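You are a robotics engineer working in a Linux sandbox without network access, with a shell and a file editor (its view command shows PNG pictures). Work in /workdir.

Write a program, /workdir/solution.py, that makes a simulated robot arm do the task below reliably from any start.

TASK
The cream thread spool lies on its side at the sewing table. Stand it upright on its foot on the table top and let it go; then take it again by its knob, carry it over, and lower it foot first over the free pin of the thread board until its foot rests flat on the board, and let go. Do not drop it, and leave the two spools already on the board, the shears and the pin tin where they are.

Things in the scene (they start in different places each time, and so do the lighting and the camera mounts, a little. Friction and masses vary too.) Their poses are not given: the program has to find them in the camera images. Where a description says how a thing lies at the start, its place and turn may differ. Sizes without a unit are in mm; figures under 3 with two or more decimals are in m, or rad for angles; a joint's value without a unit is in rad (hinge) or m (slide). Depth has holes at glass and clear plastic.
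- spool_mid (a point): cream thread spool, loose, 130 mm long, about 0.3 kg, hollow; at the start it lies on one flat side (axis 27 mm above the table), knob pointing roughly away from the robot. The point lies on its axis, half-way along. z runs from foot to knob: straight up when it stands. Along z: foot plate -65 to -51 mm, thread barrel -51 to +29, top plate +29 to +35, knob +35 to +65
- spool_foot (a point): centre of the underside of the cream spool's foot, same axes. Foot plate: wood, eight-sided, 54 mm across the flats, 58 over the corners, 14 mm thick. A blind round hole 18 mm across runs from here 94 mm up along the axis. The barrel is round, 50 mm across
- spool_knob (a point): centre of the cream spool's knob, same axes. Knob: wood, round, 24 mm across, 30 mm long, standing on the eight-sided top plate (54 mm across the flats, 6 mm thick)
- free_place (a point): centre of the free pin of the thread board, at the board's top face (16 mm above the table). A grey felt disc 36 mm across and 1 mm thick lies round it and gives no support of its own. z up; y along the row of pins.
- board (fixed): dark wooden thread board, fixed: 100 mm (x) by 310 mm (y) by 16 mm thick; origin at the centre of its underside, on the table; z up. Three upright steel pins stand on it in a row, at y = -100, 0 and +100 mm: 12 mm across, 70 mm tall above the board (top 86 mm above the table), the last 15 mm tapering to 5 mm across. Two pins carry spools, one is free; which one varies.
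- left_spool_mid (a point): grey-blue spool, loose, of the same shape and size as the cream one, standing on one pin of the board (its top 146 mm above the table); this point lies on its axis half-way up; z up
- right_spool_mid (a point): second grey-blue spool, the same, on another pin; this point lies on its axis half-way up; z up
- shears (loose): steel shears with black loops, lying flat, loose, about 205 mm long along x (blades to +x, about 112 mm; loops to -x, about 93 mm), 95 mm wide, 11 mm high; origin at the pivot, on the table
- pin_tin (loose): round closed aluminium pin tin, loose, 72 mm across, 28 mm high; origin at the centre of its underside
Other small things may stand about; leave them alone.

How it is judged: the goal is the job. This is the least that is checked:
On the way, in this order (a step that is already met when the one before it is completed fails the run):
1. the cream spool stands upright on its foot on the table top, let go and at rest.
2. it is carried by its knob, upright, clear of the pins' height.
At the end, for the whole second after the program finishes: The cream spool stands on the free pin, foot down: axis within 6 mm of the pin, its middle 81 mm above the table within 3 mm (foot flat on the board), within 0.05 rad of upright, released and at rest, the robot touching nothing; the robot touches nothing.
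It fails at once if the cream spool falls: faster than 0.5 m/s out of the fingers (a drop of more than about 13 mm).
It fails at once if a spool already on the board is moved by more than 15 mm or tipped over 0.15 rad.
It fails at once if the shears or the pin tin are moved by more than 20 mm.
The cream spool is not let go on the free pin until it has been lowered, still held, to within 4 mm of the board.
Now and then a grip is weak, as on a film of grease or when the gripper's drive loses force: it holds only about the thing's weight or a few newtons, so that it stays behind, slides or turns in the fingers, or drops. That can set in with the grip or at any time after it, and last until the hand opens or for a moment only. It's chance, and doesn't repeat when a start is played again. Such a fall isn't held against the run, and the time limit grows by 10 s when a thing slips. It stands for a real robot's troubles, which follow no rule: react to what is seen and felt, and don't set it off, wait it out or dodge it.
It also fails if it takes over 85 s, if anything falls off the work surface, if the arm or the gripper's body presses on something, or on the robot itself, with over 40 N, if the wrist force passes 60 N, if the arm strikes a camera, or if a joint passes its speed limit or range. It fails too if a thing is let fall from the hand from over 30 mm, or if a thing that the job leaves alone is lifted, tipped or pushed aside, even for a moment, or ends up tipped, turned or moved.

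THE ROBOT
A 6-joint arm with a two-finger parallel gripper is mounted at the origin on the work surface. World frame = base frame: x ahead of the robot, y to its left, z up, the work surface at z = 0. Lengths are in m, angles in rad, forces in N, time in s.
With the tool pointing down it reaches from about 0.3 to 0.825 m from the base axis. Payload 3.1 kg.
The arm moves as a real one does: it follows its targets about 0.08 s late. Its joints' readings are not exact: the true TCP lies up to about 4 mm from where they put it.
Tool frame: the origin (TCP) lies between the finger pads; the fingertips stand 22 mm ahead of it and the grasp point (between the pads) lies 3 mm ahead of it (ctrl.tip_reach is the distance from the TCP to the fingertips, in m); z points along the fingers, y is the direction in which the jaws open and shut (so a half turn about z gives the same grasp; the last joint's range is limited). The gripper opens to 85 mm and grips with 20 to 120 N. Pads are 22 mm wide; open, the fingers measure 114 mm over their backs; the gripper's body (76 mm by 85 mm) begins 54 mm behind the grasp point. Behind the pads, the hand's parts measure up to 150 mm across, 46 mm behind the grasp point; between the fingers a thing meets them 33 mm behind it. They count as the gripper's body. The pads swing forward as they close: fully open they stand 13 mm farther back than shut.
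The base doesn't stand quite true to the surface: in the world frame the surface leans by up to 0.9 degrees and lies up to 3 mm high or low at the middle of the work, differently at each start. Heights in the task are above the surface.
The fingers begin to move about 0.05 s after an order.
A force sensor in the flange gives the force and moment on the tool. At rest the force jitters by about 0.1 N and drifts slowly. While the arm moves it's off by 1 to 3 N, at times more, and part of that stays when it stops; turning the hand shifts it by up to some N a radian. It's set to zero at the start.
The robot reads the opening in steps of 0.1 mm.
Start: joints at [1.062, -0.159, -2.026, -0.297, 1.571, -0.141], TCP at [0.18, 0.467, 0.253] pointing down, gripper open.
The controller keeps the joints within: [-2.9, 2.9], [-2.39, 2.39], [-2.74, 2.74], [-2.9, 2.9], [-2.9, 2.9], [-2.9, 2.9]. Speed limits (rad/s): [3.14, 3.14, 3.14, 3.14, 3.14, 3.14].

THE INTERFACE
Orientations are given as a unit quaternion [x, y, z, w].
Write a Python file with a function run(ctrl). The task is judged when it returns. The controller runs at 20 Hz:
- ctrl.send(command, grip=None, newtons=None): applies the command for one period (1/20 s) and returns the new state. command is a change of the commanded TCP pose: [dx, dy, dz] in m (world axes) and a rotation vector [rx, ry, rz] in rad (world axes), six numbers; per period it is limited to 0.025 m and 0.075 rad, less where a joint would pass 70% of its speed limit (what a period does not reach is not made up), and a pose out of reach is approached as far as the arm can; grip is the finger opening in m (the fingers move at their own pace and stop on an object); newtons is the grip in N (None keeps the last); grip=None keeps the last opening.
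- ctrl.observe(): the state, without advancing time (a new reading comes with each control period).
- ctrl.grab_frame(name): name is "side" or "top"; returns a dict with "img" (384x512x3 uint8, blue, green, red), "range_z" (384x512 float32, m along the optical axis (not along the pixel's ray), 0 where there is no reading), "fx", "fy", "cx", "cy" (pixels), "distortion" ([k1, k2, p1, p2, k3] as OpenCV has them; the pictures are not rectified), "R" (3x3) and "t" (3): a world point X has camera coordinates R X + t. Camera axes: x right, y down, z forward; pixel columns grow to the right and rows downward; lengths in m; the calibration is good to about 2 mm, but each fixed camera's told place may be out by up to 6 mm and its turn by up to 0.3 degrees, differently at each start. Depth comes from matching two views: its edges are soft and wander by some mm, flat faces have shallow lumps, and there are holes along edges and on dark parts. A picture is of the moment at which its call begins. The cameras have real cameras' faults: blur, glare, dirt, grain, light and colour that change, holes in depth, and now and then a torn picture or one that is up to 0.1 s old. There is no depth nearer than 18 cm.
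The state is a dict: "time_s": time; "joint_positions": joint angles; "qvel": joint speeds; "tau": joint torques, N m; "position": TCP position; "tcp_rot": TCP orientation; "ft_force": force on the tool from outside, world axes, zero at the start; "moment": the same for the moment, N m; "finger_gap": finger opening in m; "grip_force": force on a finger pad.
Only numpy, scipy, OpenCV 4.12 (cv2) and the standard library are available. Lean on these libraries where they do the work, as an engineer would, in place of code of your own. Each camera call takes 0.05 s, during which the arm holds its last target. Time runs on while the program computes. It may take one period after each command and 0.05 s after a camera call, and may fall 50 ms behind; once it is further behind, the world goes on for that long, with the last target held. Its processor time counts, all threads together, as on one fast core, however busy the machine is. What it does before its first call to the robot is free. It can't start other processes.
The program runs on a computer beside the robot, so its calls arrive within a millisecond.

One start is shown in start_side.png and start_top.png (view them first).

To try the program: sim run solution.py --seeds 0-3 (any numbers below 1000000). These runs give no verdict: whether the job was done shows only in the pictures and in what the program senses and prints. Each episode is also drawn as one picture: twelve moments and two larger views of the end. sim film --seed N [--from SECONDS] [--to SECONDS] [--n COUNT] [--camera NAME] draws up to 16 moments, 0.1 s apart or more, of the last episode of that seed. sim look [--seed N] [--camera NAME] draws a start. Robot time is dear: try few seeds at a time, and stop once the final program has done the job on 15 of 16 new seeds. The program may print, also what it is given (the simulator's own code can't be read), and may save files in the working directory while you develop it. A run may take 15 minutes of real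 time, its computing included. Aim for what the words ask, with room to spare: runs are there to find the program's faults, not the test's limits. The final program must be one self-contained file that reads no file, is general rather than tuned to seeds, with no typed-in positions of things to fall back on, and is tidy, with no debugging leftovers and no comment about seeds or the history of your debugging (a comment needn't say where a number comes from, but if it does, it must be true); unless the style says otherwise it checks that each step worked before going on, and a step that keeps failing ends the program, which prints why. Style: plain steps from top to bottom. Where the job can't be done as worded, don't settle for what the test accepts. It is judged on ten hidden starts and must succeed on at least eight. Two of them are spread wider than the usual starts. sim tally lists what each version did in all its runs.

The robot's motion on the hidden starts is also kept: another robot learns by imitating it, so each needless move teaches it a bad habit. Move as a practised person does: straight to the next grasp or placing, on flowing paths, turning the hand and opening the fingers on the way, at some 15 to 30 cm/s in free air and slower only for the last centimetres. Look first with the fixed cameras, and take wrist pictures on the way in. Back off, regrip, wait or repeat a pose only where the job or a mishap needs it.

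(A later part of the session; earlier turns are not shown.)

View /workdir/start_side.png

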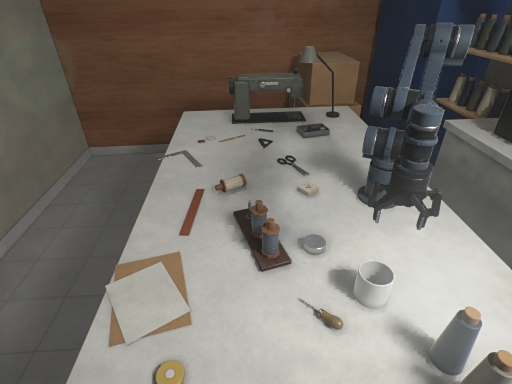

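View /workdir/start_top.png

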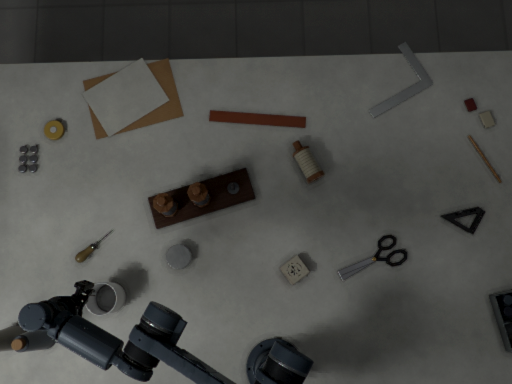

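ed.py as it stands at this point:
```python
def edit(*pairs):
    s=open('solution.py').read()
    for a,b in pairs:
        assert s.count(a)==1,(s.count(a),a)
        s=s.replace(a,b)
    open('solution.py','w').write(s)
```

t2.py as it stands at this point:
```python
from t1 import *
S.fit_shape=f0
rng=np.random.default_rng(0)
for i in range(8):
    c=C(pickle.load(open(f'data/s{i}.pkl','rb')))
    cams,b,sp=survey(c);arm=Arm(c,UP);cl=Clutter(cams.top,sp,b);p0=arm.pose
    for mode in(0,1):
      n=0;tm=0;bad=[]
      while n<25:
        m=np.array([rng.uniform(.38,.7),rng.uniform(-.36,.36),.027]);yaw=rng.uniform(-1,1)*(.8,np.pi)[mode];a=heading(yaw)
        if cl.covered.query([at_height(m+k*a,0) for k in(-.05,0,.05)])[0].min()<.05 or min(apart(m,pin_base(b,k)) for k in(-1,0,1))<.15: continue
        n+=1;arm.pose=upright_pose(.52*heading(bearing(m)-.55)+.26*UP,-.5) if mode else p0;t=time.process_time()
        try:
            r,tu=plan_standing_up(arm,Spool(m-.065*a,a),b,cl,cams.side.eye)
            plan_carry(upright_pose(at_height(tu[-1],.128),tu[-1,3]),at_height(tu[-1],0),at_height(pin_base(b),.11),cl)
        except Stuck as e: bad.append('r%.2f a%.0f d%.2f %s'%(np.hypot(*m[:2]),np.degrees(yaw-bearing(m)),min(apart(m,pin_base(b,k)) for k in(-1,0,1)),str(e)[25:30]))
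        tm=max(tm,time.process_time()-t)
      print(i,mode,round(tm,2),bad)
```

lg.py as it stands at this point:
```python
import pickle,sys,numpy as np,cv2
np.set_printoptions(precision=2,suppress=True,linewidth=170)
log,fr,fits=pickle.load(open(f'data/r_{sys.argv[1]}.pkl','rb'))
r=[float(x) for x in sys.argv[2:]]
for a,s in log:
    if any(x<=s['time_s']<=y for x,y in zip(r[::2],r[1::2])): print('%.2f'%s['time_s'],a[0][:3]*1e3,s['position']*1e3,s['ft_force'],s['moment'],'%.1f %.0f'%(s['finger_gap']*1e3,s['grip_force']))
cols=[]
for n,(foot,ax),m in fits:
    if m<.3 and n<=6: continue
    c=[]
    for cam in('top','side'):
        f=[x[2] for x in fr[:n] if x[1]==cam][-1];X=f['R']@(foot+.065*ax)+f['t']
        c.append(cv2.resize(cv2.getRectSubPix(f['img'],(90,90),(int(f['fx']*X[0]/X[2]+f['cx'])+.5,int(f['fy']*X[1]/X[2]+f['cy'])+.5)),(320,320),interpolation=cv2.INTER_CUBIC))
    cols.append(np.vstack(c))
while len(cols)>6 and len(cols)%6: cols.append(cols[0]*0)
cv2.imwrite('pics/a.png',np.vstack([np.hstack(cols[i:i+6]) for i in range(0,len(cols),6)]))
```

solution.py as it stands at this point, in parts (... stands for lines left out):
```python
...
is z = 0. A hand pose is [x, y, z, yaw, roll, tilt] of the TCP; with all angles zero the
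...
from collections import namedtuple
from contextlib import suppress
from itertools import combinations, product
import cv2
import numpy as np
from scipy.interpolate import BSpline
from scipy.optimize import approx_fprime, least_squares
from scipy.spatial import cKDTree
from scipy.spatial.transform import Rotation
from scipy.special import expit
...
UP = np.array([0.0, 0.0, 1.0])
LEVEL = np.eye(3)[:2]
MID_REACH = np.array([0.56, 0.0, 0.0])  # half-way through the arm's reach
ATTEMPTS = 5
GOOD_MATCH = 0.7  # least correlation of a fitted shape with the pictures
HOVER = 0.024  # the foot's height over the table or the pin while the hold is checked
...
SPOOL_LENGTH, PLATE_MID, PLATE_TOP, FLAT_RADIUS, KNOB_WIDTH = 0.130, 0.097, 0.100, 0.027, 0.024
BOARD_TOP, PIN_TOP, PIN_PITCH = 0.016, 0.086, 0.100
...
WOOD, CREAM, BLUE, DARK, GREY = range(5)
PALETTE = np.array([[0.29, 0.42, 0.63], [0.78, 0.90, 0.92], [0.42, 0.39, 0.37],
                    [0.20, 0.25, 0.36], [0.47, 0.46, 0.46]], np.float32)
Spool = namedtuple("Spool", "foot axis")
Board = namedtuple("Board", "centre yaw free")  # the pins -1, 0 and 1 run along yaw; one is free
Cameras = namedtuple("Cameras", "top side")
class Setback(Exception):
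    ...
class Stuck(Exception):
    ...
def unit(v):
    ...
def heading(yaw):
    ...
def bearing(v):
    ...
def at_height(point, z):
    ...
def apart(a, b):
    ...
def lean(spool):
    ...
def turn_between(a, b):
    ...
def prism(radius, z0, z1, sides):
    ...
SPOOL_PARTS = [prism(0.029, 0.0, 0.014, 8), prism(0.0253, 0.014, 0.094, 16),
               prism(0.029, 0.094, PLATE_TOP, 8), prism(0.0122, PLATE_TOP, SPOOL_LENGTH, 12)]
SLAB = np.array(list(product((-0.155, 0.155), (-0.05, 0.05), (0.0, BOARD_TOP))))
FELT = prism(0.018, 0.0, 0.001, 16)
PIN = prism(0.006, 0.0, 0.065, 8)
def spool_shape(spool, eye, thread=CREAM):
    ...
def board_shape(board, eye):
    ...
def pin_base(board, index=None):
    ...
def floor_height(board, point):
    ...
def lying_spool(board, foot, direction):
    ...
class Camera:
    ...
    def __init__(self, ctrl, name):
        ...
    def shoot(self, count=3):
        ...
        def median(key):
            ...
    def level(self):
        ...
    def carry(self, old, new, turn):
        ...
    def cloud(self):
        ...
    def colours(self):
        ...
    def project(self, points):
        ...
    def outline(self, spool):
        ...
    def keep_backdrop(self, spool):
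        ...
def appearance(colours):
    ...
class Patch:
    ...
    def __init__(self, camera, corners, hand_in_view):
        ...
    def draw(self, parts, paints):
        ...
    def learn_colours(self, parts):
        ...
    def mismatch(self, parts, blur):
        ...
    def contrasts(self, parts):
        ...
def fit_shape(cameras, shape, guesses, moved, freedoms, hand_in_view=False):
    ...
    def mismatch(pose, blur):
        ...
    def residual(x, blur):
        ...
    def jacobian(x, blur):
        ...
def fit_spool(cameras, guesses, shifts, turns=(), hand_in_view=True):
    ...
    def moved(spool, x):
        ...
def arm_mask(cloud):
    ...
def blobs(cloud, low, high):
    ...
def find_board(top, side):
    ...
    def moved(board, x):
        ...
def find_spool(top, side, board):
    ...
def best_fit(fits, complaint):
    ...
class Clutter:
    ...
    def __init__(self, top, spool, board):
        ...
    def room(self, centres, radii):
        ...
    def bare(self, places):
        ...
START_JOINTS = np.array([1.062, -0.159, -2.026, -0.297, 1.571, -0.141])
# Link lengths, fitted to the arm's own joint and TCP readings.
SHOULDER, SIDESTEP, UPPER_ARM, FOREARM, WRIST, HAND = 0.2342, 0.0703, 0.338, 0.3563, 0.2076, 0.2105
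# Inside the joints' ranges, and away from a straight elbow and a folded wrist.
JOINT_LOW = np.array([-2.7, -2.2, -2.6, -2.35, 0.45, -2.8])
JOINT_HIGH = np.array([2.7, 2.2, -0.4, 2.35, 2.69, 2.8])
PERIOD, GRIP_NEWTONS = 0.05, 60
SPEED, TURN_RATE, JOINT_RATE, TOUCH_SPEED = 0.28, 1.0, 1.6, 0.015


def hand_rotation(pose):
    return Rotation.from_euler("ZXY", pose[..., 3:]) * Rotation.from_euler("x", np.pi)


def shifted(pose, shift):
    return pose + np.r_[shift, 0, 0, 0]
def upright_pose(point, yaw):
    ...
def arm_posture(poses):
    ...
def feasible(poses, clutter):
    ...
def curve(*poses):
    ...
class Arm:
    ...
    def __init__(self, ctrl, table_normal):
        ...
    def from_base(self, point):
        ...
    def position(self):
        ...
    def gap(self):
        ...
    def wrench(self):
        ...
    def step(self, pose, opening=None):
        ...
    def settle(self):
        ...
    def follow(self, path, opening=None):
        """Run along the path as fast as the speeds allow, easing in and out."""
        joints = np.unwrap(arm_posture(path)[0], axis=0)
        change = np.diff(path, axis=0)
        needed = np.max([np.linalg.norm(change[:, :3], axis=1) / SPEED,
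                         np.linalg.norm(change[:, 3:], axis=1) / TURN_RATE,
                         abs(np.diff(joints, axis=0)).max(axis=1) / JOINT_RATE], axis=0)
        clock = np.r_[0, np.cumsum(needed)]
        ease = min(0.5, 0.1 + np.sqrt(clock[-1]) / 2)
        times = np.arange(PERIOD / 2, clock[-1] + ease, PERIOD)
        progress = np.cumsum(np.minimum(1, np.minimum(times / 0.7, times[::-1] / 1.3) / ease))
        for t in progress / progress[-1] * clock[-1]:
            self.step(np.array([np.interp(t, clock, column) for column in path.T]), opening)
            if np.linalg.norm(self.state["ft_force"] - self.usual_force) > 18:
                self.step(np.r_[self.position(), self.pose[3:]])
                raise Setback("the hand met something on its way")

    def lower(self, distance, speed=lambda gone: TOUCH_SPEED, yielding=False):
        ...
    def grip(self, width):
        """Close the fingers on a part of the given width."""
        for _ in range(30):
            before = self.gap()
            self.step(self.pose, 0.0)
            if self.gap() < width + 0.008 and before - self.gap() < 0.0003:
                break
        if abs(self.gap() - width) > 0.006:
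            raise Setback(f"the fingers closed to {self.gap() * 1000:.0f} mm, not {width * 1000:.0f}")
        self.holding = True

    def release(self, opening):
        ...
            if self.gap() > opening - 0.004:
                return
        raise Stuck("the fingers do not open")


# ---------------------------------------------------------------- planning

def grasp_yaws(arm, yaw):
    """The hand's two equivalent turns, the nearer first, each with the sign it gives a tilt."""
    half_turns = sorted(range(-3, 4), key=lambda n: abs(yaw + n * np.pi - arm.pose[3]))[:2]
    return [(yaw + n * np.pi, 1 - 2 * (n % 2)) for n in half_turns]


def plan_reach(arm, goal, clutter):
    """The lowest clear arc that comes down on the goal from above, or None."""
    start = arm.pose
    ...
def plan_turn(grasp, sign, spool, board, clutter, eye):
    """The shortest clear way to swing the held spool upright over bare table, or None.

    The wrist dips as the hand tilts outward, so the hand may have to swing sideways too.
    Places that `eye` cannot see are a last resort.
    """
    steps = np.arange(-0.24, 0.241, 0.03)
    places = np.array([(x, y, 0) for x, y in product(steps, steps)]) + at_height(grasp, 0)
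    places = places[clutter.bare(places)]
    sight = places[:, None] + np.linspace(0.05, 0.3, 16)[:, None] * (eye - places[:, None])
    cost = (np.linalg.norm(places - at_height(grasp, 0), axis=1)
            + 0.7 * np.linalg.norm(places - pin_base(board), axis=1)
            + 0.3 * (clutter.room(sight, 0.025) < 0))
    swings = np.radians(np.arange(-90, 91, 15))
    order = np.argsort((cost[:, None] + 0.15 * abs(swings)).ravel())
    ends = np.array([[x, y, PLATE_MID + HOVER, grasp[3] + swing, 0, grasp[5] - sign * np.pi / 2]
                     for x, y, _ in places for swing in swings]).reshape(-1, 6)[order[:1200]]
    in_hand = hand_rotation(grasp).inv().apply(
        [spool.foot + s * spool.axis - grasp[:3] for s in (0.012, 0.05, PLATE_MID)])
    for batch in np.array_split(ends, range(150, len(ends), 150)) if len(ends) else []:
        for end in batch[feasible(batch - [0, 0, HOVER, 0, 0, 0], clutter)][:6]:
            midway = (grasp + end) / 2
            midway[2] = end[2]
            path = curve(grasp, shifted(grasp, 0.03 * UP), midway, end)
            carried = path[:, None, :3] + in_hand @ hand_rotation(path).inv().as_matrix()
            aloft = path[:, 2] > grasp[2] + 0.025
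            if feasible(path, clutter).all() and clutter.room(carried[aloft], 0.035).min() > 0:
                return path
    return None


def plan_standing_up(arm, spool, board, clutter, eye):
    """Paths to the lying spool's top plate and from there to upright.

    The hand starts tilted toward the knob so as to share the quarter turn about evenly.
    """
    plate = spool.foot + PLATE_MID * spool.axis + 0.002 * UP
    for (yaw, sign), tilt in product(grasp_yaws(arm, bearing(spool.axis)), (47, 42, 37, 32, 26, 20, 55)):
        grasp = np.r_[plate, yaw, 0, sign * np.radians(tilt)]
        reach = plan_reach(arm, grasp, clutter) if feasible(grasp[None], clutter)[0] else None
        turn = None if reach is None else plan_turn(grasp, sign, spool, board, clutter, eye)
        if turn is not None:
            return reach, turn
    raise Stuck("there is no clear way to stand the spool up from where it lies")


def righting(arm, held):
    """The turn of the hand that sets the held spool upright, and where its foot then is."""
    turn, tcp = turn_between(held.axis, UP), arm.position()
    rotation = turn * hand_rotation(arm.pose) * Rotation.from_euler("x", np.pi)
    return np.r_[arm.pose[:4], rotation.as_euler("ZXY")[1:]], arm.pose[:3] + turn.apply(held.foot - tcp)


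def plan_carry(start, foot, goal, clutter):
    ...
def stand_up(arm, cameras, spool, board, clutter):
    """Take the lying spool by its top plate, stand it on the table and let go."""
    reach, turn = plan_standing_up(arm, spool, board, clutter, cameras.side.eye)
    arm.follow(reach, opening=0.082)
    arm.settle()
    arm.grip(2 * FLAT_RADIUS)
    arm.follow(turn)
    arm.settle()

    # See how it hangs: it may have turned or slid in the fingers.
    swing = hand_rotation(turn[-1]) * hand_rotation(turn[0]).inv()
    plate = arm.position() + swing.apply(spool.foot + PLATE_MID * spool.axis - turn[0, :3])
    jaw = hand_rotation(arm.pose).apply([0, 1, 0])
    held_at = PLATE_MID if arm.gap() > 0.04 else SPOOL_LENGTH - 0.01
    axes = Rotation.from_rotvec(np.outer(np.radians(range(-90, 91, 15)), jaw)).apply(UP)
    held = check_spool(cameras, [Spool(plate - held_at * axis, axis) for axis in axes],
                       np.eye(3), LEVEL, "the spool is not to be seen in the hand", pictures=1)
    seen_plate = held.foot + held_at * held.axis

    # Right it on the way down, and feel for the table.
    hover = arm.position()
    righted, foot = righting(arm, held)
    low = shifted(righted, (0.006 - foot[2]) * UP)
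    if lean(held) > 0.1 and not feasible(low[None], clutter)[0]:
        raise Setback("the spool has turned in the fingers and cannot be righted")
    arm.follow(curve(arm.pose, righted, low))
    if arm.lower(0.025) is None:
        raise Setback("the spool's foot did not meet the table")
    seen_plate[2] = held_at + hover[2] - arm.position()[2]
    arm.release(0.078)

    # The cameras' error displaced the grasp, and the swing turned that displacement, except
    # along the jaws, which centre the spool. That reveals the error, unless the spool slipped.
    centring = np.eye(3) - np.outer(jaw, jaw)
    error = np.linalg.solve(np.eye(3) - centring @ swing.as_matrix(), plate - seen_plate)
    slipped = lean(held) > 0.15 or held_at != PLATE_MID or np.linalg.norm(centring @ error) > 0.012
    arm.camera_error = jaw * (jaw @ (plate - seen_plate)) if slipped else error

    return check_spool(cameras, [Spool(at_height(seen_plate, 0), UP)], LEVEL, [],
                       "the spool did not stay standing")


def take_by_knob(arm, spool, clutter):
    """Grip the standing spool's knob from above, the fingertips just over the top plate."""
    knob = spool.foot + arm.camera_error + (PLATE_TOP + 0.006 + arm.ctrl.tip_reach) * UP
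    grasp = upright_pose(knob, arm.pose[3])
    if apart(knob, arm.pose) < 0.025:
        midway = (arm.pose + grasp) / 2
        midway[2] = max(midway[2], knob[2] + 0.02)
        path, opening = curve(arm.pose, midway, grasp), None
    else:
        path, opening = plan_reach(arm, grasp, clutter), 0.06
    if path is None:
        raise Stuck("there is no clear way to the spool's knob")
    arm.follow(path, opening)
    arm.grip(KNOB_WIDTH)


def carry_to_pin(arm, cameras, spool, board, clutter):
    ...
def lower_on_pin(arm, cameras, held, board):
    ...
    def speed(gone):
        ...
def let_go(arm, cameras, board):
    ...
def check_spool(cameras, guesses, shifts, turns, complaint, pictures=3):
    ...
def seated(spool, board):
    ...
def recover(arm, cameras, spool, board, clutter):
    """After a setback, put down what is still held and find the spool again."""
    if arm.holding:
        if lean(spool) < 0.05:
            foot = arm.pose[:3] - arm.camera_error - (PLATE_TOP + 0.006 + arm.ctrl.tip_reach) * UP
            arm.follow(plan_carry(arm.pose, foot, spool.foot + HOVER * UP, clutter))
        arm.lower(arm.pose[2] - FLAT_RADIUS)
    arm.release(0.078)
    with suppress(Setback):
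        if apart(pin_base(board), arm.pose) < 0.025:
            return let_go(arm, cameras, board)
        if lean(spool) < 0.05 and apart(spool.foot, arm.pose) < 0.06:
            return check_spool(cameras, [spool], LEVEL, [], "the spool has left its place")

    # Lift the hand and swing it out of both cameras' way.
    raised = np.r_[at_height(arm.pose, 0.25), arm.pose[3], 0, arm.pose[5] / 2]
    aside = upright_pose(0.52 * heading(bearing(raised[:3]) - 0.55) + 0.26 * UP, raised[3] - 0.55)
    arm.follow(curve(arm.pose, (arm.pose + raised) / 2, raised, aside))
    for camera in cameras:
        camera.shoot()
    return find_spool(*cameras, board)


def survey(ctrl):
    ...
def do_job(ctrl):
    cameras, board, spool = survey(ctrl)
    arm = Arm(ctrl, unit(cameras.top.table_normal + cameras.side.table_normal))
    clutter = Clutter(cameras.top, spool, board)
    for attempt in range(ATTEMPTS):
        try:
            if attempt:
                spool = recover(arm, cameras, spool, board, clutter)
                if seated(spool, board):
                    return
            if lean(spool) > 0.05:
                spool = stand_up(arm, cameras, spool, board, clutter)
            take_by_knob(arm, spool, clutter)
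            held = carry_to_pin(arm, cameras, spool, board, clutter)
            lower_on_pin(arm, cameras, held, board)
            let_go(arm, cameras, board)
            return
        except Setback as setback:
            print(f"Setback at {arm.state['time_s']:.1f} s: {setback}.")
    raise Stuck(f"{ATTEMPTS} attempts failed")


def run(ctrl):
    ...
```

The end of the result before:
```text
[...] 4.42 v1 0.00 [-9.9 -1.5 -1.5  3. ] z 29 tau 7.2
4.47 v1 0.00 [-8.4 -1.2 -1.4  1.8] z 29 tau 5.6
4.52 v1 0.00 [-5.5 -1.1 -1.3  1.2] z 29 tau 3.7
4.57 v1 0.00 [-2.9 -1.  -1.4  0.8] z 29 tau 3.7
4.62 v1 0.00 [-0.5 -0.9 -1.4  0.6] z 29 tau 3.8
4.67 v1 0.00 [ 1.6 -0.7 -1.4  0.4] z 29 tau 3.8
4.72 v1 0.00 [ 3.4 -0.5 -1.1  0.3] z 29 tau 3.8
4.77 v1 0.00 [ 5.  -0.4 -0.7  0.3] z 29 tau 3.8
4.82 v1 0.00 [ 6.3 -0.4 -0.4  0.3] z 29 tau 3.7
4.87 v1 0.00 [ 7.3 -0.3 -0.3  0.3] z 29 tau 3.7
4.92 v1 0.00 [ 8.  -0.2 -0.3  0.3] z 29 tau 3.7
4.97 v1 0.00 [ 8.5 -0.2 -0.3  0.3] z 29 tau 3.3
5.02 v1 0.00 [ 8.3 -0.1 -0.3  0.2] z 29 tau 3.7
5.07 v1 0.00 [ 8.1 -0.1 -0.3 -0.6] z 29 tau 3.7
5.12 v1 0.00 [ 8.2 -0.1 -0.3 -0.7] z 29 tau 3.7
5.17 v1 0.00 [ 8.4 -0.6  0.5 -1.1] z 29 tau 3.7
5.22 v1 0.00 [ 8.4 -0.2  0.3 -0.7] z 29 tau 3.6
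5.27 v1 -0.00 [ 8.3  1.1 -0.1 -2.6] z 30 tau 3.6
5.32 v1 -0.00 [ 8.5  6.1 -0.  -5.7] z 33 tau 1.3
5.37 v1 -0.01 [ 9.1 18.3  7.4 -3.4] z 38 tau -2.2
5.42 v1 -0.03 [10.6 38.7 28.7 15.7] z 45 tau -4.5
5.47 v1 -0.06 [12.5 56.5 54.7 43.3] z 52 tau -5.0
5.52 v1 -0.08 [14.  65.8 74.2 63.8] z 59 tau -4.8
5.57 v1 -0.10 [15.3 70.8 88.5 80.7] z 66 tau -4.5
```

```bash
cd /workdir; cat > t5.py <<'E'
import pickle,numpy as np,cv2
D=pickle.load(open('data/q.pkl','rb'));im=np.full((180*len(D),1900,3),255,np.uint8)
for k,d in enumerate(D):
    y0=180*k+90;v=np.r_[0,np.diff(d[:,1])*20];e=(d[:,7]-d[:,1]+.069*v)*1e3
    for y in(-10,-5,0,5,10): cv2.line(im,(0,y0-6*y),(1900,y0-6*y),(200,200,200) if y else (0,0,0))
    for val,c in((e*6,(0,0,255)),(v*100,(255,0,0)),(d[:,16]*6,(0,160,0))): cv2.polylines(im,[np.int32(np.c_[d[:,0]*100,y0-val])],False,c,1,cv2.LINE_AA)
cv2.imwrite('pics/a.png',im)
E
python3 t5.py
```

View /workdir/pics/a.png

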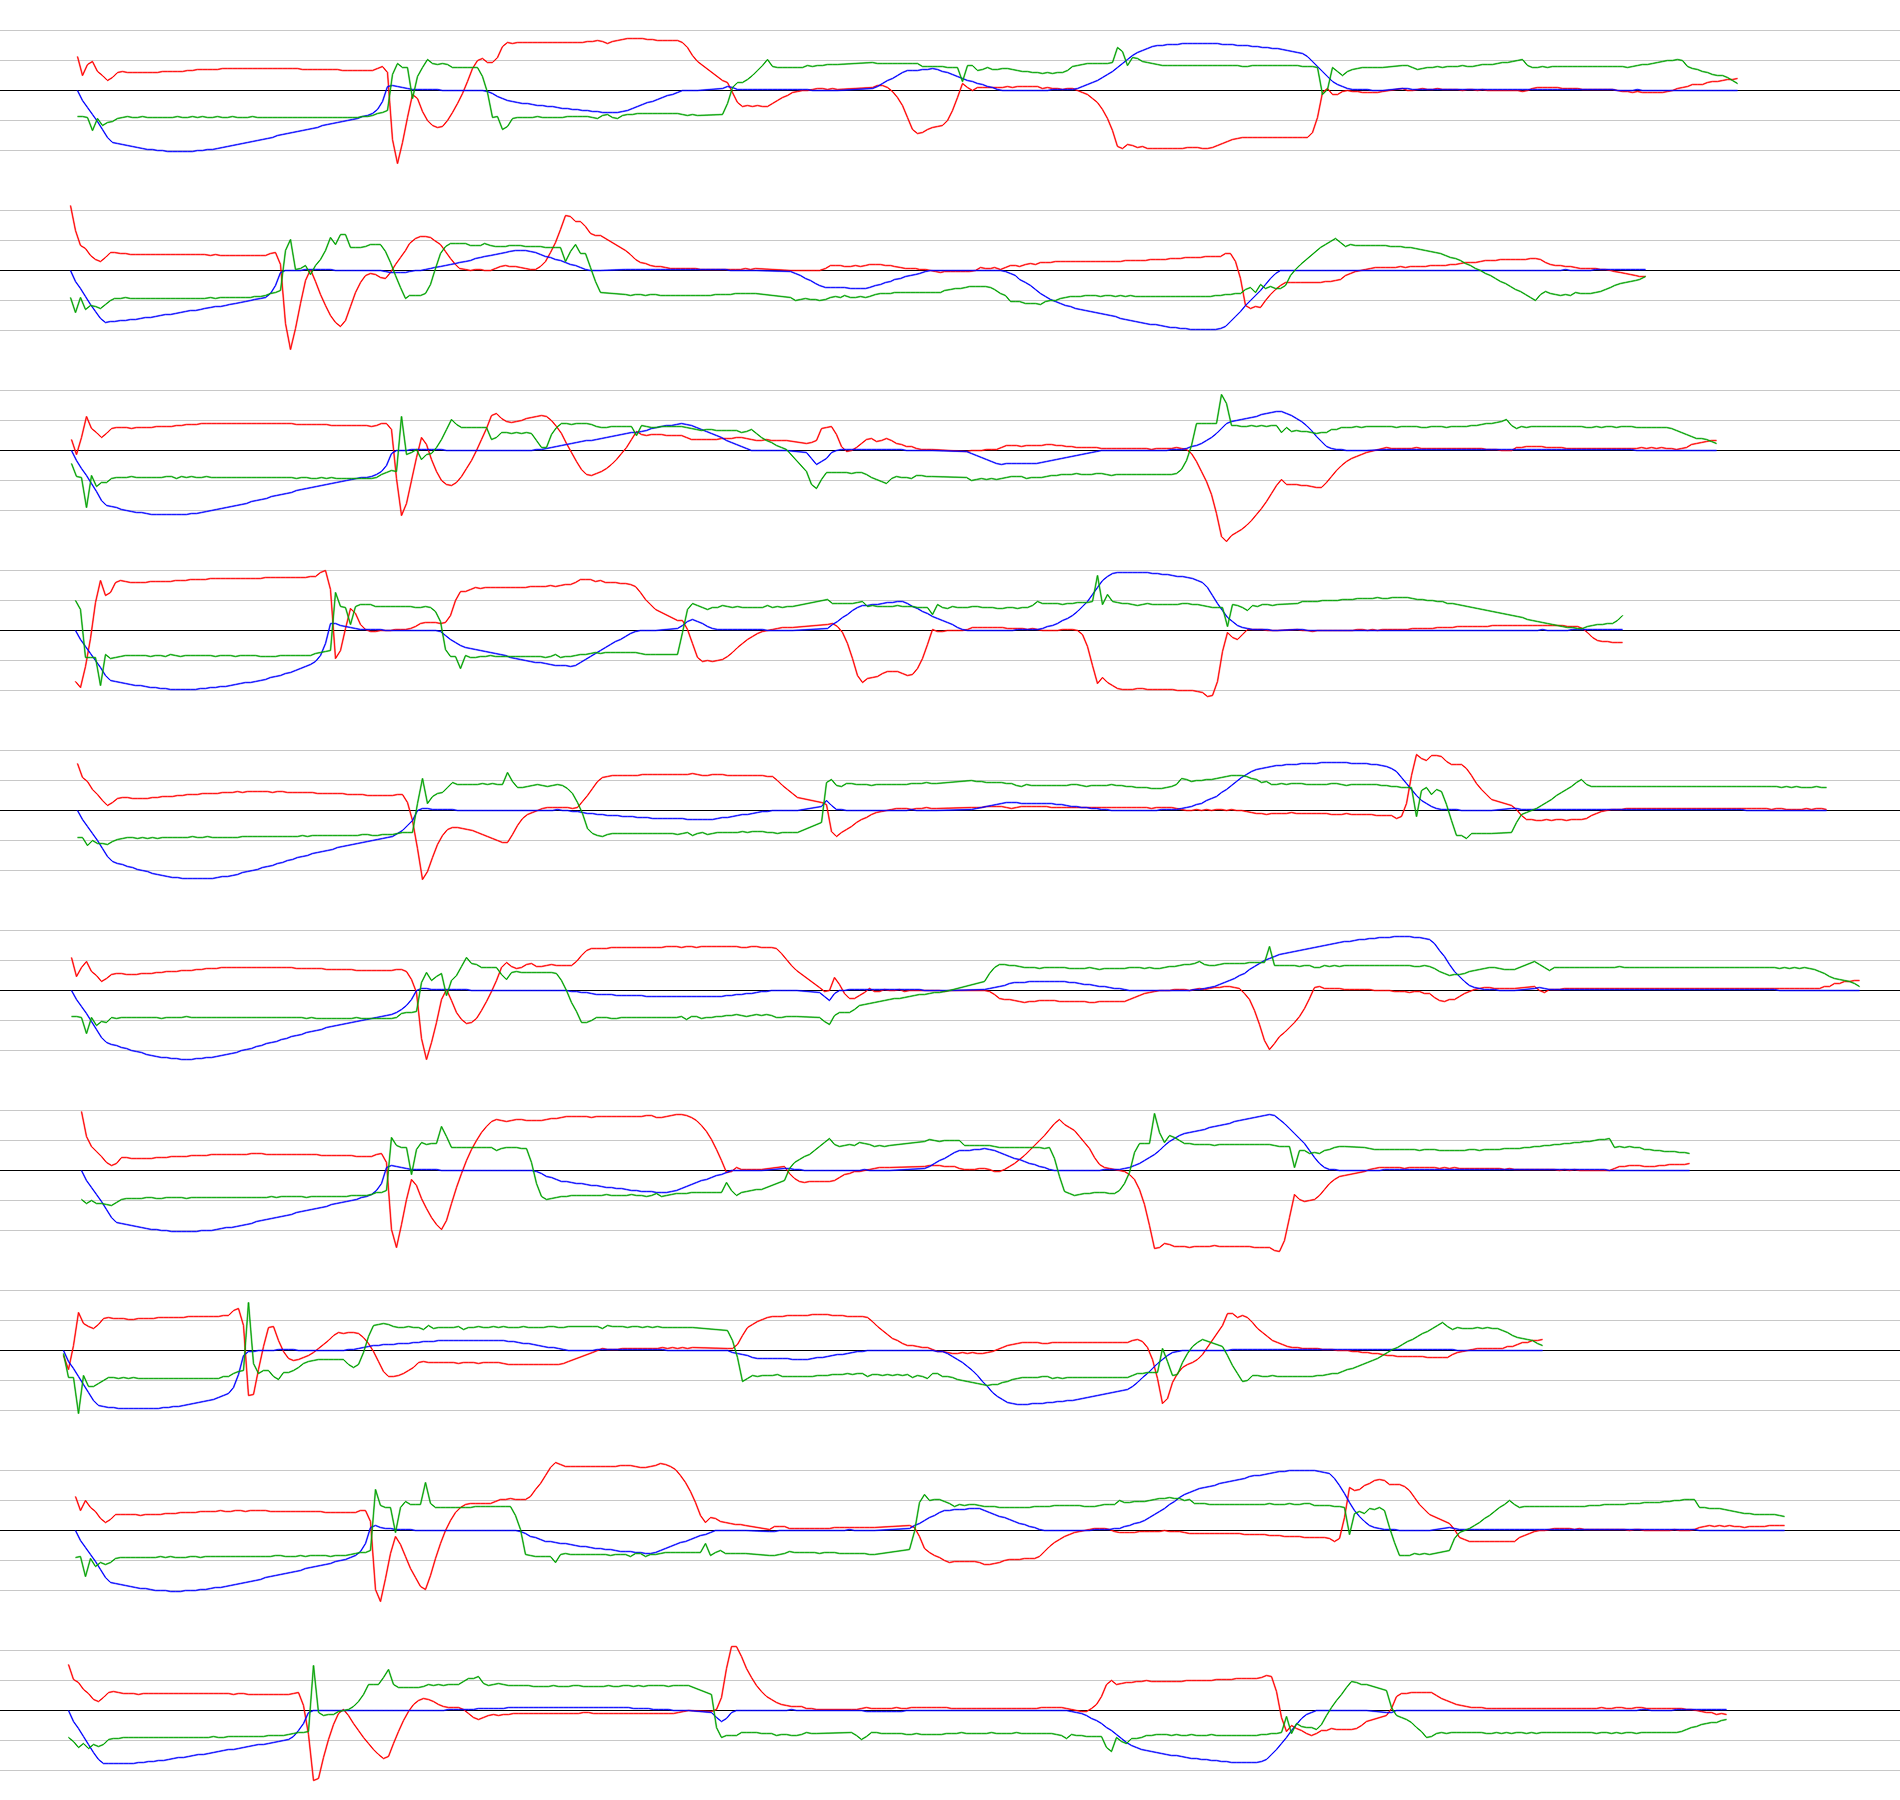

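```bash
cd /workdir; python3 - <<'E'
from ed import edit
edit(('''SPEED, TURN_RATE, JOINT_RATE, TOUCH_SPEED = 0.28, 1.0, 1.6, 0.015
''','''SPEED, TURN_RATE, JOINT_RATE, TOUCH_SPEED = 0.28, 1.0, 1.6, 0.015
BASE_BRAKING = 0.6  # rad/s^2; the base joint swings on after a sharp stop
'''),
('''        needed = np.max([''','''        base_to_go = np.r_[np.cumsum(abs(np.diff(joints[::-1, 0])))[::-1], 0]
        needed = np.max([-np.diff(np.sqrt(2 * base_to_go / BASE_BRAKING)),
                         '''),
('''        """Close the fingers on a part of the given width."""
        for _ in range(30):
            before = self.gap()
            self.step(self.pose, 0.0)
            if self.gap() < width + 0.008 and before - self.gap() < 0.0003:
                break
        if abs(self.gap() - width) > 0.006:
            raise Setback(f"the fingers closed to {self.gap() * 1000:.0f} mm, not {width * 1000:.0f}")
        self.holding = True
''','''        """Close the fingers on a part of the given width; a grip that feels slack is taken anew."""
        for _ in range(2):
            for _ in range(30):
                before = self.gap()
                self.step(self.pose, 0.0)
                if self.gap() < width + 0.008 and before - self.gap() < 0.0003:
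                    break
            if abs(self.gap() - width) > 0.008:
                raise Setback(f"the fingers closed to {self.gap() * 1000:.0f} mm, not {width * 1000:.0f}")
            if self.state["grip_force"] > GRIP_NEWTONS / 4:
                self.holding = True
                return
            print(f"The grip is slack at {self.state['time_s']:.1f} s.")
            self.release(width + 0.016)
        raise Setback("the grip stays slack")
'''),
('''def grasp_yaws(arm, yaw):
    """The hand's two equivalent turns, the nearer first, each with the sign it gives a tilt."""
    half_turns = sorted(range(-3, 4), key=lambda n: abs(yaw + n * np.pi - arm.pose[3]))[:2]
''','''def grasp_yaws(spool):
    """The hand's two turns that fit a lying spool, the less twisted first, each with its tilt's sign."""
    yaw = bearing(spool.axis)
    half_turns = sorted(range(-2, 3), key=lambda n: abs(yaw + n * np.pi - bearing(spool.foot)))[:2]
'''),
('grasp_yaws(arm, bearing(spool.axis)), (47, 42, 37, 32, 26, 20, 55)','grasp_yaws(spool), (47, 42, 37, 32, 26, 20, 55, 12, 4)'),
('''    in_hand = hand_rotation(grasp)''','''    ends = ends[abs(ends[:, 3] - bearing(pin_base(board))) < 2.4]  # the hand keeps this turn to the pin
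    in_hand = hand_rotation(grasp)'''),
('''    # along the jaws, which centre the spool. That reveals the error, unless the spool slipped.
''','''    # along the jaws, which centre the spool. That reveals the error. Across the jaws a slip
    # looks just the same, so that part is believed only in part, and only if it is plausible.
'''),
('''    error = np.linalg.solve(np.eye(3) - centring @ swing.as_matrix(), plate - seen_plate)
    slipped = lean(held) > 0.15 or held_at != PLATE_MID or np.linalg.norm(centring @ error) > 0.012
    arm.camera_error = jaw * (jaw @ (plate - seen_plate)) if slipped else error
''','''    across = centring @ np.linalg.solve(np.eye(3) - centring @ swing.as_matrix(), plate - seen_plate)
    plausible = lean(held) < 0.2 and abs(across[2]) < 0.005 and np.linalg.norm(across) < 0.014
    arm.camera_error = jaw * (jaw @ (plate - seen_plate)) + (0.65 * across if plausible else 0)
'''),
('''            foot = arm.pose[:3] - arm.camera_error - (PLATE_TOP + 0.006 + arm.ctrl.tip_reach) * UP
            arm.follow(plan_carry(arm.pose, foot, spool.foot + HOVER * UP, clutter))
''','''            foot = at_height(arm.pose[:3] - knob_hold(arm), PIN_TOP + HOVER)
            arm.follow(curve(arm.pose, np.r_[foot + knob_hold(arm), arm.pose[3:]]))
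            arm.follow(plan_carry(arm.pose, foot, spool.foot + HOVER * UP, clutter))
'''),
('''def take_by_knob(arm, spool, clutter):
    """Grip the standing spool's knob from above, the fingertips just over the top plate."""
    knob = spool.foot + arm.camera_error + (PLATE_TOP + 0.006 + arm.ctrl.tip_reach) * UP
''','''def take_by_knob(arm, spool, clutter):
    """Grip the standing spool's knob from above; a hand that is already round it just turns."""
    knob = spool.foot + knob_hold(arm)
'''),
('''def righting(''','''def knob_hold(arm):
    """From the foot, as seen, to the TCP when the fingertips are just over the top plate."""
    return arm.camera_error + (PLATE_TOP + 0.006 + arm.ctrl.tip_reach) * UP


def righting('''),
('''    aside = upright_pose(0.52 * heading(bearing(raised[:3]) - 0.55) + 0.26 * UP, raised[3] - 0.55)
''','''    away = max(bearing(raised) - 0.55, -1.4)
    aside = upright_pose(0.52 * heading(away) + 0.26 * UP, away)
'''),
)
E
cat > inj.py <<'E'

_run2=run
def run(ctrl):
    plan={345914:(1,28),12458:(2,1),909903:(2,22),952859:(2,80),39173:(2,30)}
    class I:
        tip_reach=ctrl.tip_reach;n=0;k=0;last=1;key=None
        def observe(s): return ctrl.observe()
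        def grab_frame(s,n):
            f=ctrl.grab_frame(n)
            if s.key is None: s.key=plan[int(abs(f['t'][0])*1e9%1e6)]
            return f
        def send(s,c,g,N):
            if g is None and s.last==0: s.n+=1;s.k=0;s.w=ctrl.observe()['finger_gap']
            s.last=g;s.k+=1
            if s.n==s.key[0] and g is None:
                if s.k==s.key[1]: g=s.w+.005;print('inject',ctrl.observe()['time_s'])
                if s.k==s.key[1]+8: g=0.
            return ctrl.send(c,g,N)
    _run2(I())
E
export OMP_NUM_THREADS=1 OPENBLAS_NUM_THREADS=1; python3 t2.py; cat solution.py wrap.py inj.py > droptest.py; sim run droptest.py --seeds 0-2
```

```text
0 0 0.02 []
0 1 0.02 ['r0.41 a-117 d0.20 stand']
1 0 0.02 []
1 1 0.04 []
2 0 0.03 []
2 1 0.02 []
3 0 0.02 []
3 1 0.04 []
4 0 0.02 []
4 1 0.04 ['r0.42 a-161 d0.18 stand', 'r0.41 a153 d0.16 stand', 'r0.41 a-192 d0.16 stand']
5 0 0.03 []
5 1 0.03 []
6 0 0.02 []
6 1 0.02 []
7 0 0.02 []
7 1 0.04 ['r0.39 a-111 d0.30 stand', 'r0.39 a159 d0.26 stand', 'r0.42 a160 d0.21 stand', 'r0.41 a110 d0.40 stand']
seed 0: ran (22.22 s, 0.68 s of it while the program computed)
  peaks (forces smoothed over 0.04 s; joint_speed as a share of its limit): {'wrist_N': 6.73, 'joint_speed': 0.51}
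  printed:
     0.60 fit 2 [ 0.5074 -0.2249  0.027 ] [0.981 0.194 0.   ] 0.94 d [-107.7  -19.9    0. ]
     5.13 grip 52.4 63 camerr [0. 0. 0.]
    inject 6.4833
    Setback at 7.3 s: the spool slipped out of the fingers.
    10.78 fit 2 [ 0.5592 -0.2204  0.    ] [0. 0. 1.] 0.97 d [ 5.2 -3.1  0. ]
    10.89 fit 2 [0.2556 0.5356 0.027 ] [-0.9872 -0.1593  0.    ] 0.19 d [-5.1 16.2  0. ]
    10.97 fit 2 [0.11   0.6399 0.    ] [0. 0. 1.] 0.32 d [ 5.1 -7.3  0. ]
    13.53 grip 22.1 59 camerr [0. 0. 0.]
    17.18 fit 1 [0.6159 0.3806 0.1071] [ 0.0084 -0.0102  0.9999] 0.96 d [ 2.6  0.9 -3.3]
    19.98 lower 80.1 [-0.2 -1.1] [ 2.2  2.3 10.7]
    20.93 fit 1 [0.613  0.3795 0.0126] [0. 0. 1.] 0.96 d [ 0.   0.  -3.4]
    The cream spool stands on the free pin.
    20.93 data/r_345914.pkl 14 [(6.58, 0, 57.0), (6.63, 0, 57.4), (6.68, 0, 57.4), (6.73, 0, 57.4), (6.78, 0, 57.4), (6.83, 0, 57.4), (6.88, 0, 57.4), (6.93, 0, 57.4), (6.98, 0, 51.5), (7.03, 0, 44.3), (7.08, 0, 36.7), (7.13, 0, 29.2), (7.18, 0, 21.6), (7.23, 0, 14.1)]
seed 1: ran (22.28 s, 0.38 s of it while the program computed)
  peaks (forces smoothed over 0.04 s; joint_speed as a share of its limit): {'wrist_N': 6.95, 'joint_speed': 0.51}
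  printed:
     0.52 fit 2 [0.5507 0.2287 0.027 ] [0.9738 0.2273 0.    ] 0.92 d [-102.  -18.    0.]
     4.29 grip 52.2 63 camerr [0. 0. 0.]
     6.93 fit 2 [0.6456 0.2479 0.022 ] [0.0367 0.071  0.9968] 0.92 d [-1.2 -3.  -1.3]
     8.13 lower 6.5 [0. 0.] [0.9 1.4 8.8]
     8.68 fit 2 [0.6502 0.2537 0.    ] [0. 0. 1.] 0.94 d [ 1.  -1.1  0. ]
    10.78 grip 21.9 59 camerr [-1.1 -4.3 -0.9]
    inject 10.7833
    Setback at 11.4 s: the spool slipped out of the fingers.
    12.28 fit 2 [0.6498 0.2546 0.    ] [0. 0. 1.] 0.94 d [-0.4  0.9  0. ]
    13.73 grip 21.9 59 camerr [-1.1 -4.3 -0.9]
    17.48 fit 1 [ 0.3729 -0.2997  0.108 ] [-0.0124  0.0038  0.9999] 0.91 d [ 1.  -0.3 -2. ]
    20.03 lower 76.9 [-0.  0.] [1.7 1.9 9.4]
    20.98 fit 1 [ 0.372  -0.2996  0.0133] [0. 0. 1.] 0.94 d [ 0.   0.  -2.7]
    The cream spool stands on the free pin.
    20.98 data/r_12458.pkl 10 [(10.88, 0, 26.5), (10.93, 0, 26.9), (10.98, 0, 26.9), (11.03, 0, 26.9), (11.08, 0, 26.9), (11.13, 0, 26.9), (11.18, 0, 26.9), (11.23, 0, 26.9), (11.28, 0, 21.0), (11.33, 0, 13.6)]
seed 2: ran (33.9 s, 0.75 s of it while the program computed)
  peaks (forces smoothed over 0.04 s; joint_speed as a share of its limit): {'wrist_N': 6.24, 'joint_speed': 0.53}
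  printed:
     0.57 fit 2 [ 0.5811 -0.158   0.027 ] [ 0.8732 -0.4873  0.    ] 0.93 d [-93.8  57.4   0. ]
     5.17 grip 52.1 64 camerr [0. 0. 0.]
     7.80 fit 2 [ 0.6749 -0.1196  0.0154] [0.037  0.0364 0.9987] 0.88 d [ 7.3 -3.  -8.6]
     9.05 lower 7.8 [0. 0.] [1.1 0.8 7. ]
     9.60 fit 2 [ 0.6792 -0.1151  0.    ] [0. 0. 1.] 0.90 d [0.7 0.9 0. ]
    11.70 grip 21.9 59 camerr [-8.4 -3.  -0.9]
    inject 12.75
    Setback at 13.3 s: the spool slipped out of the fingers.
    14.70 fit 1 [ 0.4976  0.1066 -0.008 ] [0. 0. 1.] 0.55 d [  0.   0. -24.]
    14.85 fit 1 [ 0.4976  0.1066 -0.0072] [0. 0. 1.] 0.54 d [  0.    0.  -23.2]
    17.30 fit 2 [0.5204 0.0182 0.027 ] [-0.9832 -0.1826  0.    ] 0.91 d [ 3.2 -3.3  0. ]
    17.43 fit 2 [0.2591 0.5529 0.027 ] [-0.9835 -0.1808  0.    ] 0.51 d [-6.3 27.6  0. ]
    17.52 fit 2 [0.1523 0.4587 0.027 ] [ 0.9985 -0.0553  0.    ] -0.06 d [-117.5    8.9    0. ]
    20.22 grip 47.8 60 camerr [-8.4 -3.  -0.9]
    22.90 fit 2 [0.3869 0.0009 0.0347] [0.1171 0.0374 0.9924] 0.96 d [-6.4  0.7 12. ]
    24.00 lower 5.7 [0. 0.] [1.6 0.9 7. ]
    24.55 fit 2 [0.3958 0.0052 0.    ] [0. 0. 1.] 0.96 d [-2.4  0.7  0. ]
    27.05 grip 22.1 59 camerr [-4.9 -4.3 -1.9]
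    29.10 fit 1 [0.4975 0.1067 0.1102] [0.0055 0.001  1.    ] 0.97 d [-0.7 -0.  -0.6]
    31.65 lower 77.1 [0. 0.] [1.7 0.8 7.3]
    32.60 fit 1 [0.4976 0.1066 0.0135] [0. 0. 1.] 0.97 d [ 0.   0.  -2.5]
    The cream spool stands on the free pin.
    32.60 data/r_909903.pkl 10 [(12.85, 0, 26.5), (12.9, 0, 26.9), (12.95, 0, 26.9), (13.0, 0, 26.9), (13.05, 0, 26.9), (13.1, 0, 26.9), (13.15, 0, 26.9), (13.2, 0, 26.9), (13.25, 0, 21.0), (13.3, 0, 13.6)]
seed 0 drawn, picture: /workdir/pics/film_22_0.png
seed 1 drawn, picture: /workdir/pics/film_22_1.png
seed 2 drawn, picture: /workdir/pics/film_22_2.png
3 run
```

```bash
cd /workdir; python3 lg.py 909903; sim tally | tail -2
```

View /workdir/pics/a.png

```text
version 5, droptest.py: 3 runs, on seeds 0-2; peak wrist force 7 N, highest fall 99 mm, largest shift of a thing to be left alone 0 mm
The program as it stands hasn't run.
```

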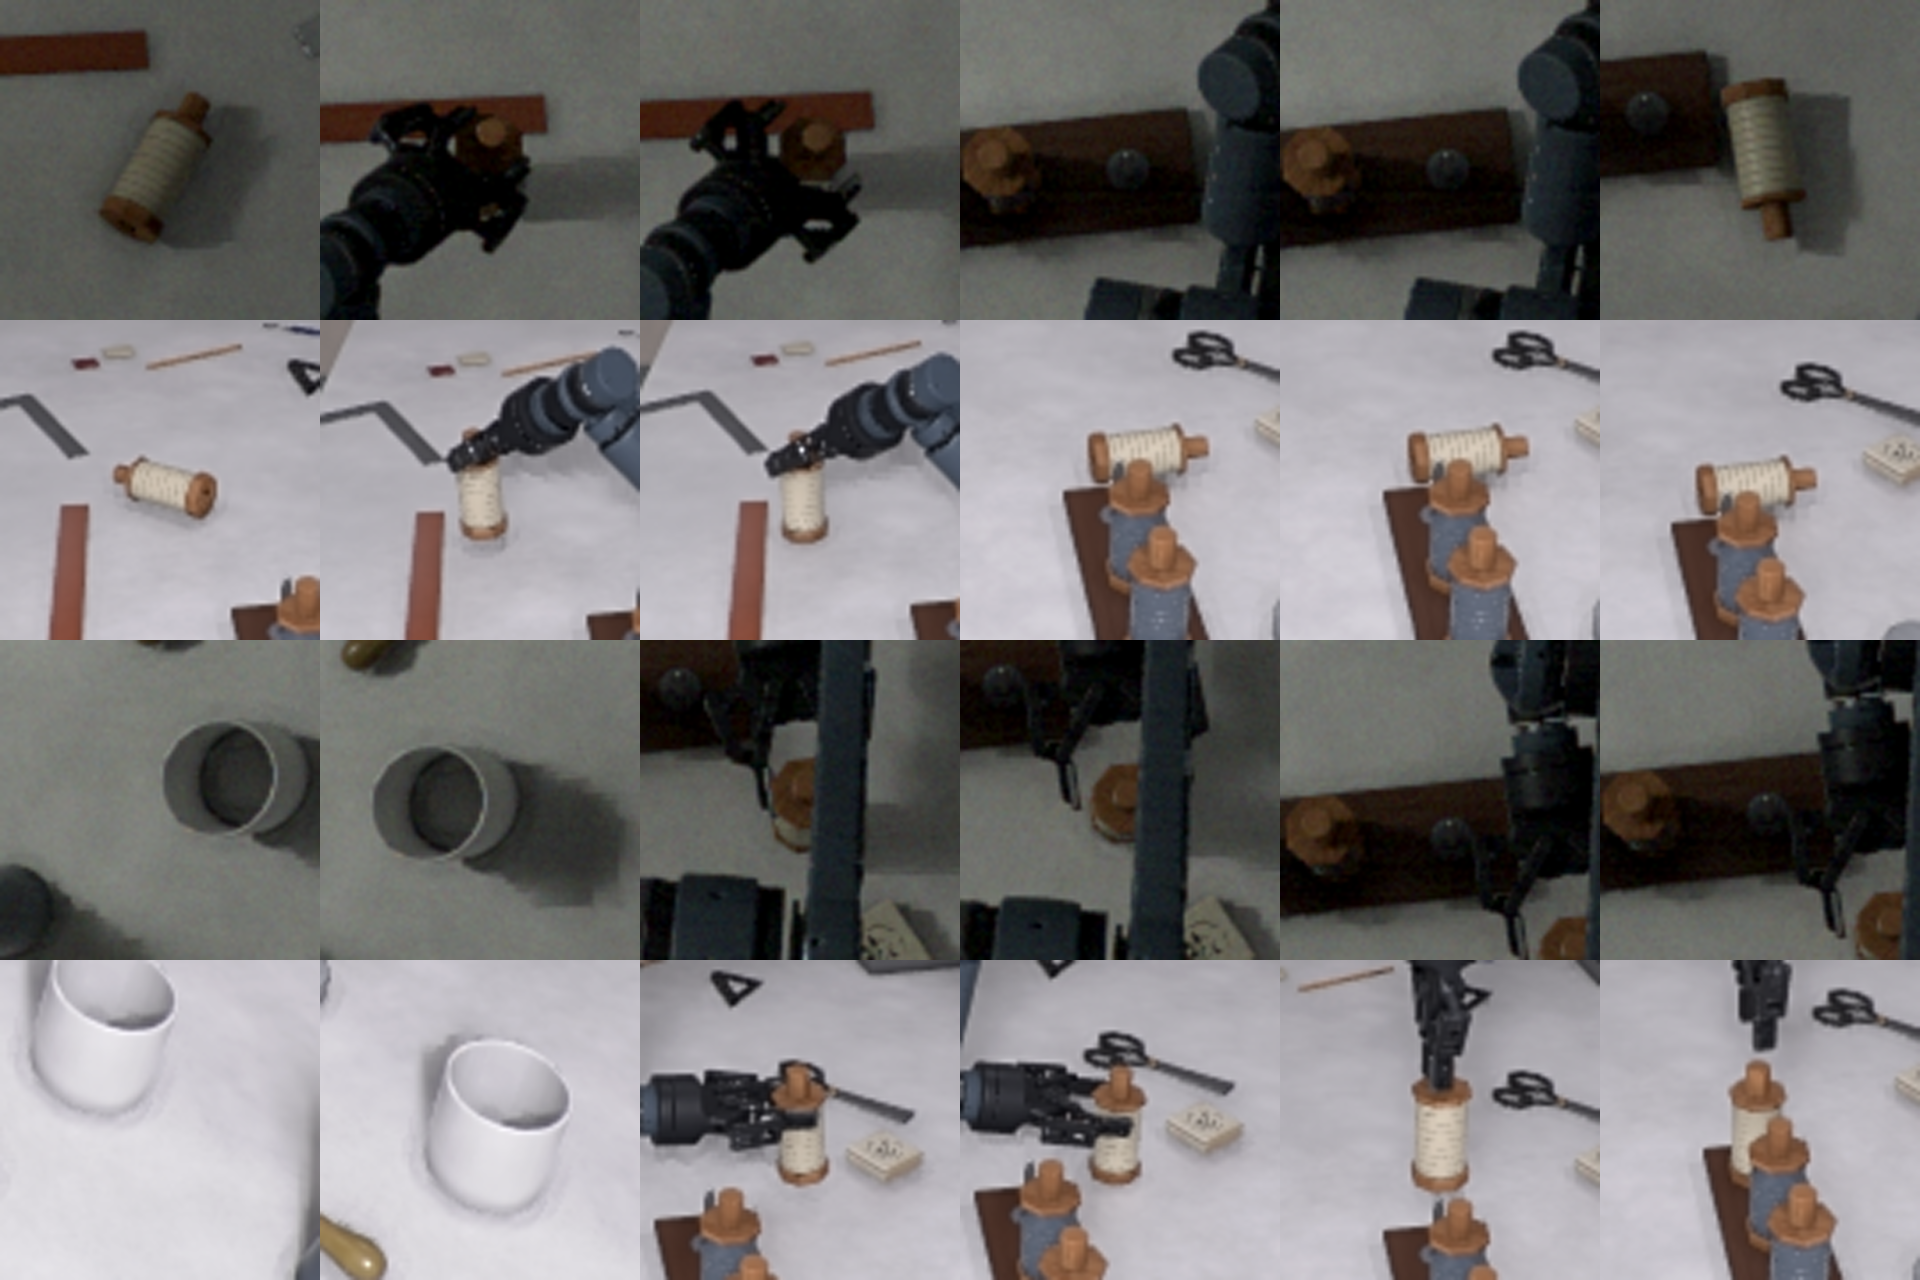

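```bash
cd /workdir; python3 - <<'E'
from ed import edit
edit(('spool.axis + 0.002 * UP','spool.axis + arm.camera_error + 0.002 * UP'),
('''                if seated(spool, board):
                    return
''','''                if seated(spool, board):
                    print("The spool is found seated after the setback.")
                    return
'''))
E
cat > inj2.py <<'E'

_pt=plan_turn
def plan_turn(*a):
    p=_pt(*a)
    if p is not None: p[:,5]=p[0,5]+(p[:,5]-p[0,5])*.62
    return p
_ctp=carry_to_pin
def carry_to_pin(*a):
    h=_ctp(*a);return Spool(h.foot+[0,-.011,0],h.axis)
E
cat solution.py wrap.py inj.py > droptest.py; sim run droptest.py --seeds 3; cat solution.py wrap.py inj2.py > misstest.py; sim run misstest.py --seeds 6
```

```text
seed 3: ran (17.99 s, 0.49 s of it while the program computed)
  peaks (forces smoothed over 0.04 s; joint_speed as a share of its limit): {'wrist_N': 11.24, 'joint_speed': 0.51}
  printed:
     0.60 fit 2 [ 0.418  -0.1287  0.027 ] [0.8653 0.5012 0.    ] 0.94 d [-90.7 -49.1   0. ]
     4.45 grip 52.4 62 camerr [0. 0. 0.]
     7.09 fit 2 [ 0.5078 -0.0813  0.0264] [ 0.0038 -0.0182  0.9998] 0.95 d [ 3.6 -2.3  2.4]
     7.99 lower 4.9 [0. 0.] [2.1 0.6 8. ]
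     8.54 fit 2 [ 0.5077 -0.0831  0.    ] [0. 0. 1.] 0.97 d [-0.5 -0.   0. ]
    10.64 grip 21.9 59 camerr [-2.8  4.8 -0.9]
    13.69 fit 1 [0.4909 0.3095 0.1083] [0.0052 0.003  1.    ] 0.94 d [ 0.  -0.2 -2.4]
    inject 14.7417
    Setback at 15.3 s: the spool slipped out of the fingers.
    16.69 fit 1 [0.4907 0.3091 0.0161] [0. 0. 1.] 0.96 d [0.  0.  0.1]
    The spool is found seated after the setback.
    The cream spool stands on the free pin.
    16.69 data/r_952859.pkl 10 [(14.84, 0, 26.5), (14.89, 0, 26.9), (14.94, 0, 26.9), (14.99, 0, 26.9), (15.04, 0, 26.9), (15.09, 0, 26.9), (15.14, 0, 26.9), (15.19, 0, 26.9), (15.24, 0, 21.0), (15.29, 0, 13.6)]
seed 3 drawn, picture: /workdir/pics/film_23_3.png
1 run
seed 6: ran (20.17 s, 0.53 s of it while the program computed)
  peaks (forces smoothed over 0.04 s; joint_speed as a share of its limit): {'wrist_N': 5.99, 'joint_speed': 0.51}
  printed:
     0.57 fit 2 [ 0.4988 -0.2183  0.027 ] [0.9837 0.1797 0.    ] 0.94 d [-106.9  -23.2    0. ]
     4.90 grip 52.4 63 camerr [0. 0. 0.]
     6.83 fit 2 [ 0.5436 -0.2134  0.0403] [0.5256 0.1148 0.8429] 0.91 d [-52.8 -13.   17.6]
     8.57 lower 3.8 [0. 0.] [1.2 1.7 8.5]
     9.12 fit 2 [ 0.5943 -0.2027  0.    ] [0. 0. 1.] 0.94 d [-0.2 -0.5  0. ]
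    11.07 grip 22.1 59 camerr [-0.3  1.5 -0. ]
    14.03 fit 1 [0.4347 0.1738 0.1103] [0.0277 0.0051 0.9996] 0.92 d [-1.1 -0.4  0.1]
    15.07 lower 5.2 [-0.  0.] [1.6 0.5 7.1]
    17.93 lower 74.8 [ 0.  -1.8] [2.2 2.4 9.4]
    18.88 fit 1 [0.4357 0.1742 0.0138] [0. 0. 1.] 0.97 d [ 0.   0.  -2.2]
    The cream spool stands on the free pin.
    18.88 data/r_450493.pkl 0 []
seed 6 drawn, picture: /workdir/pics/film_24_6.png
1 run
```

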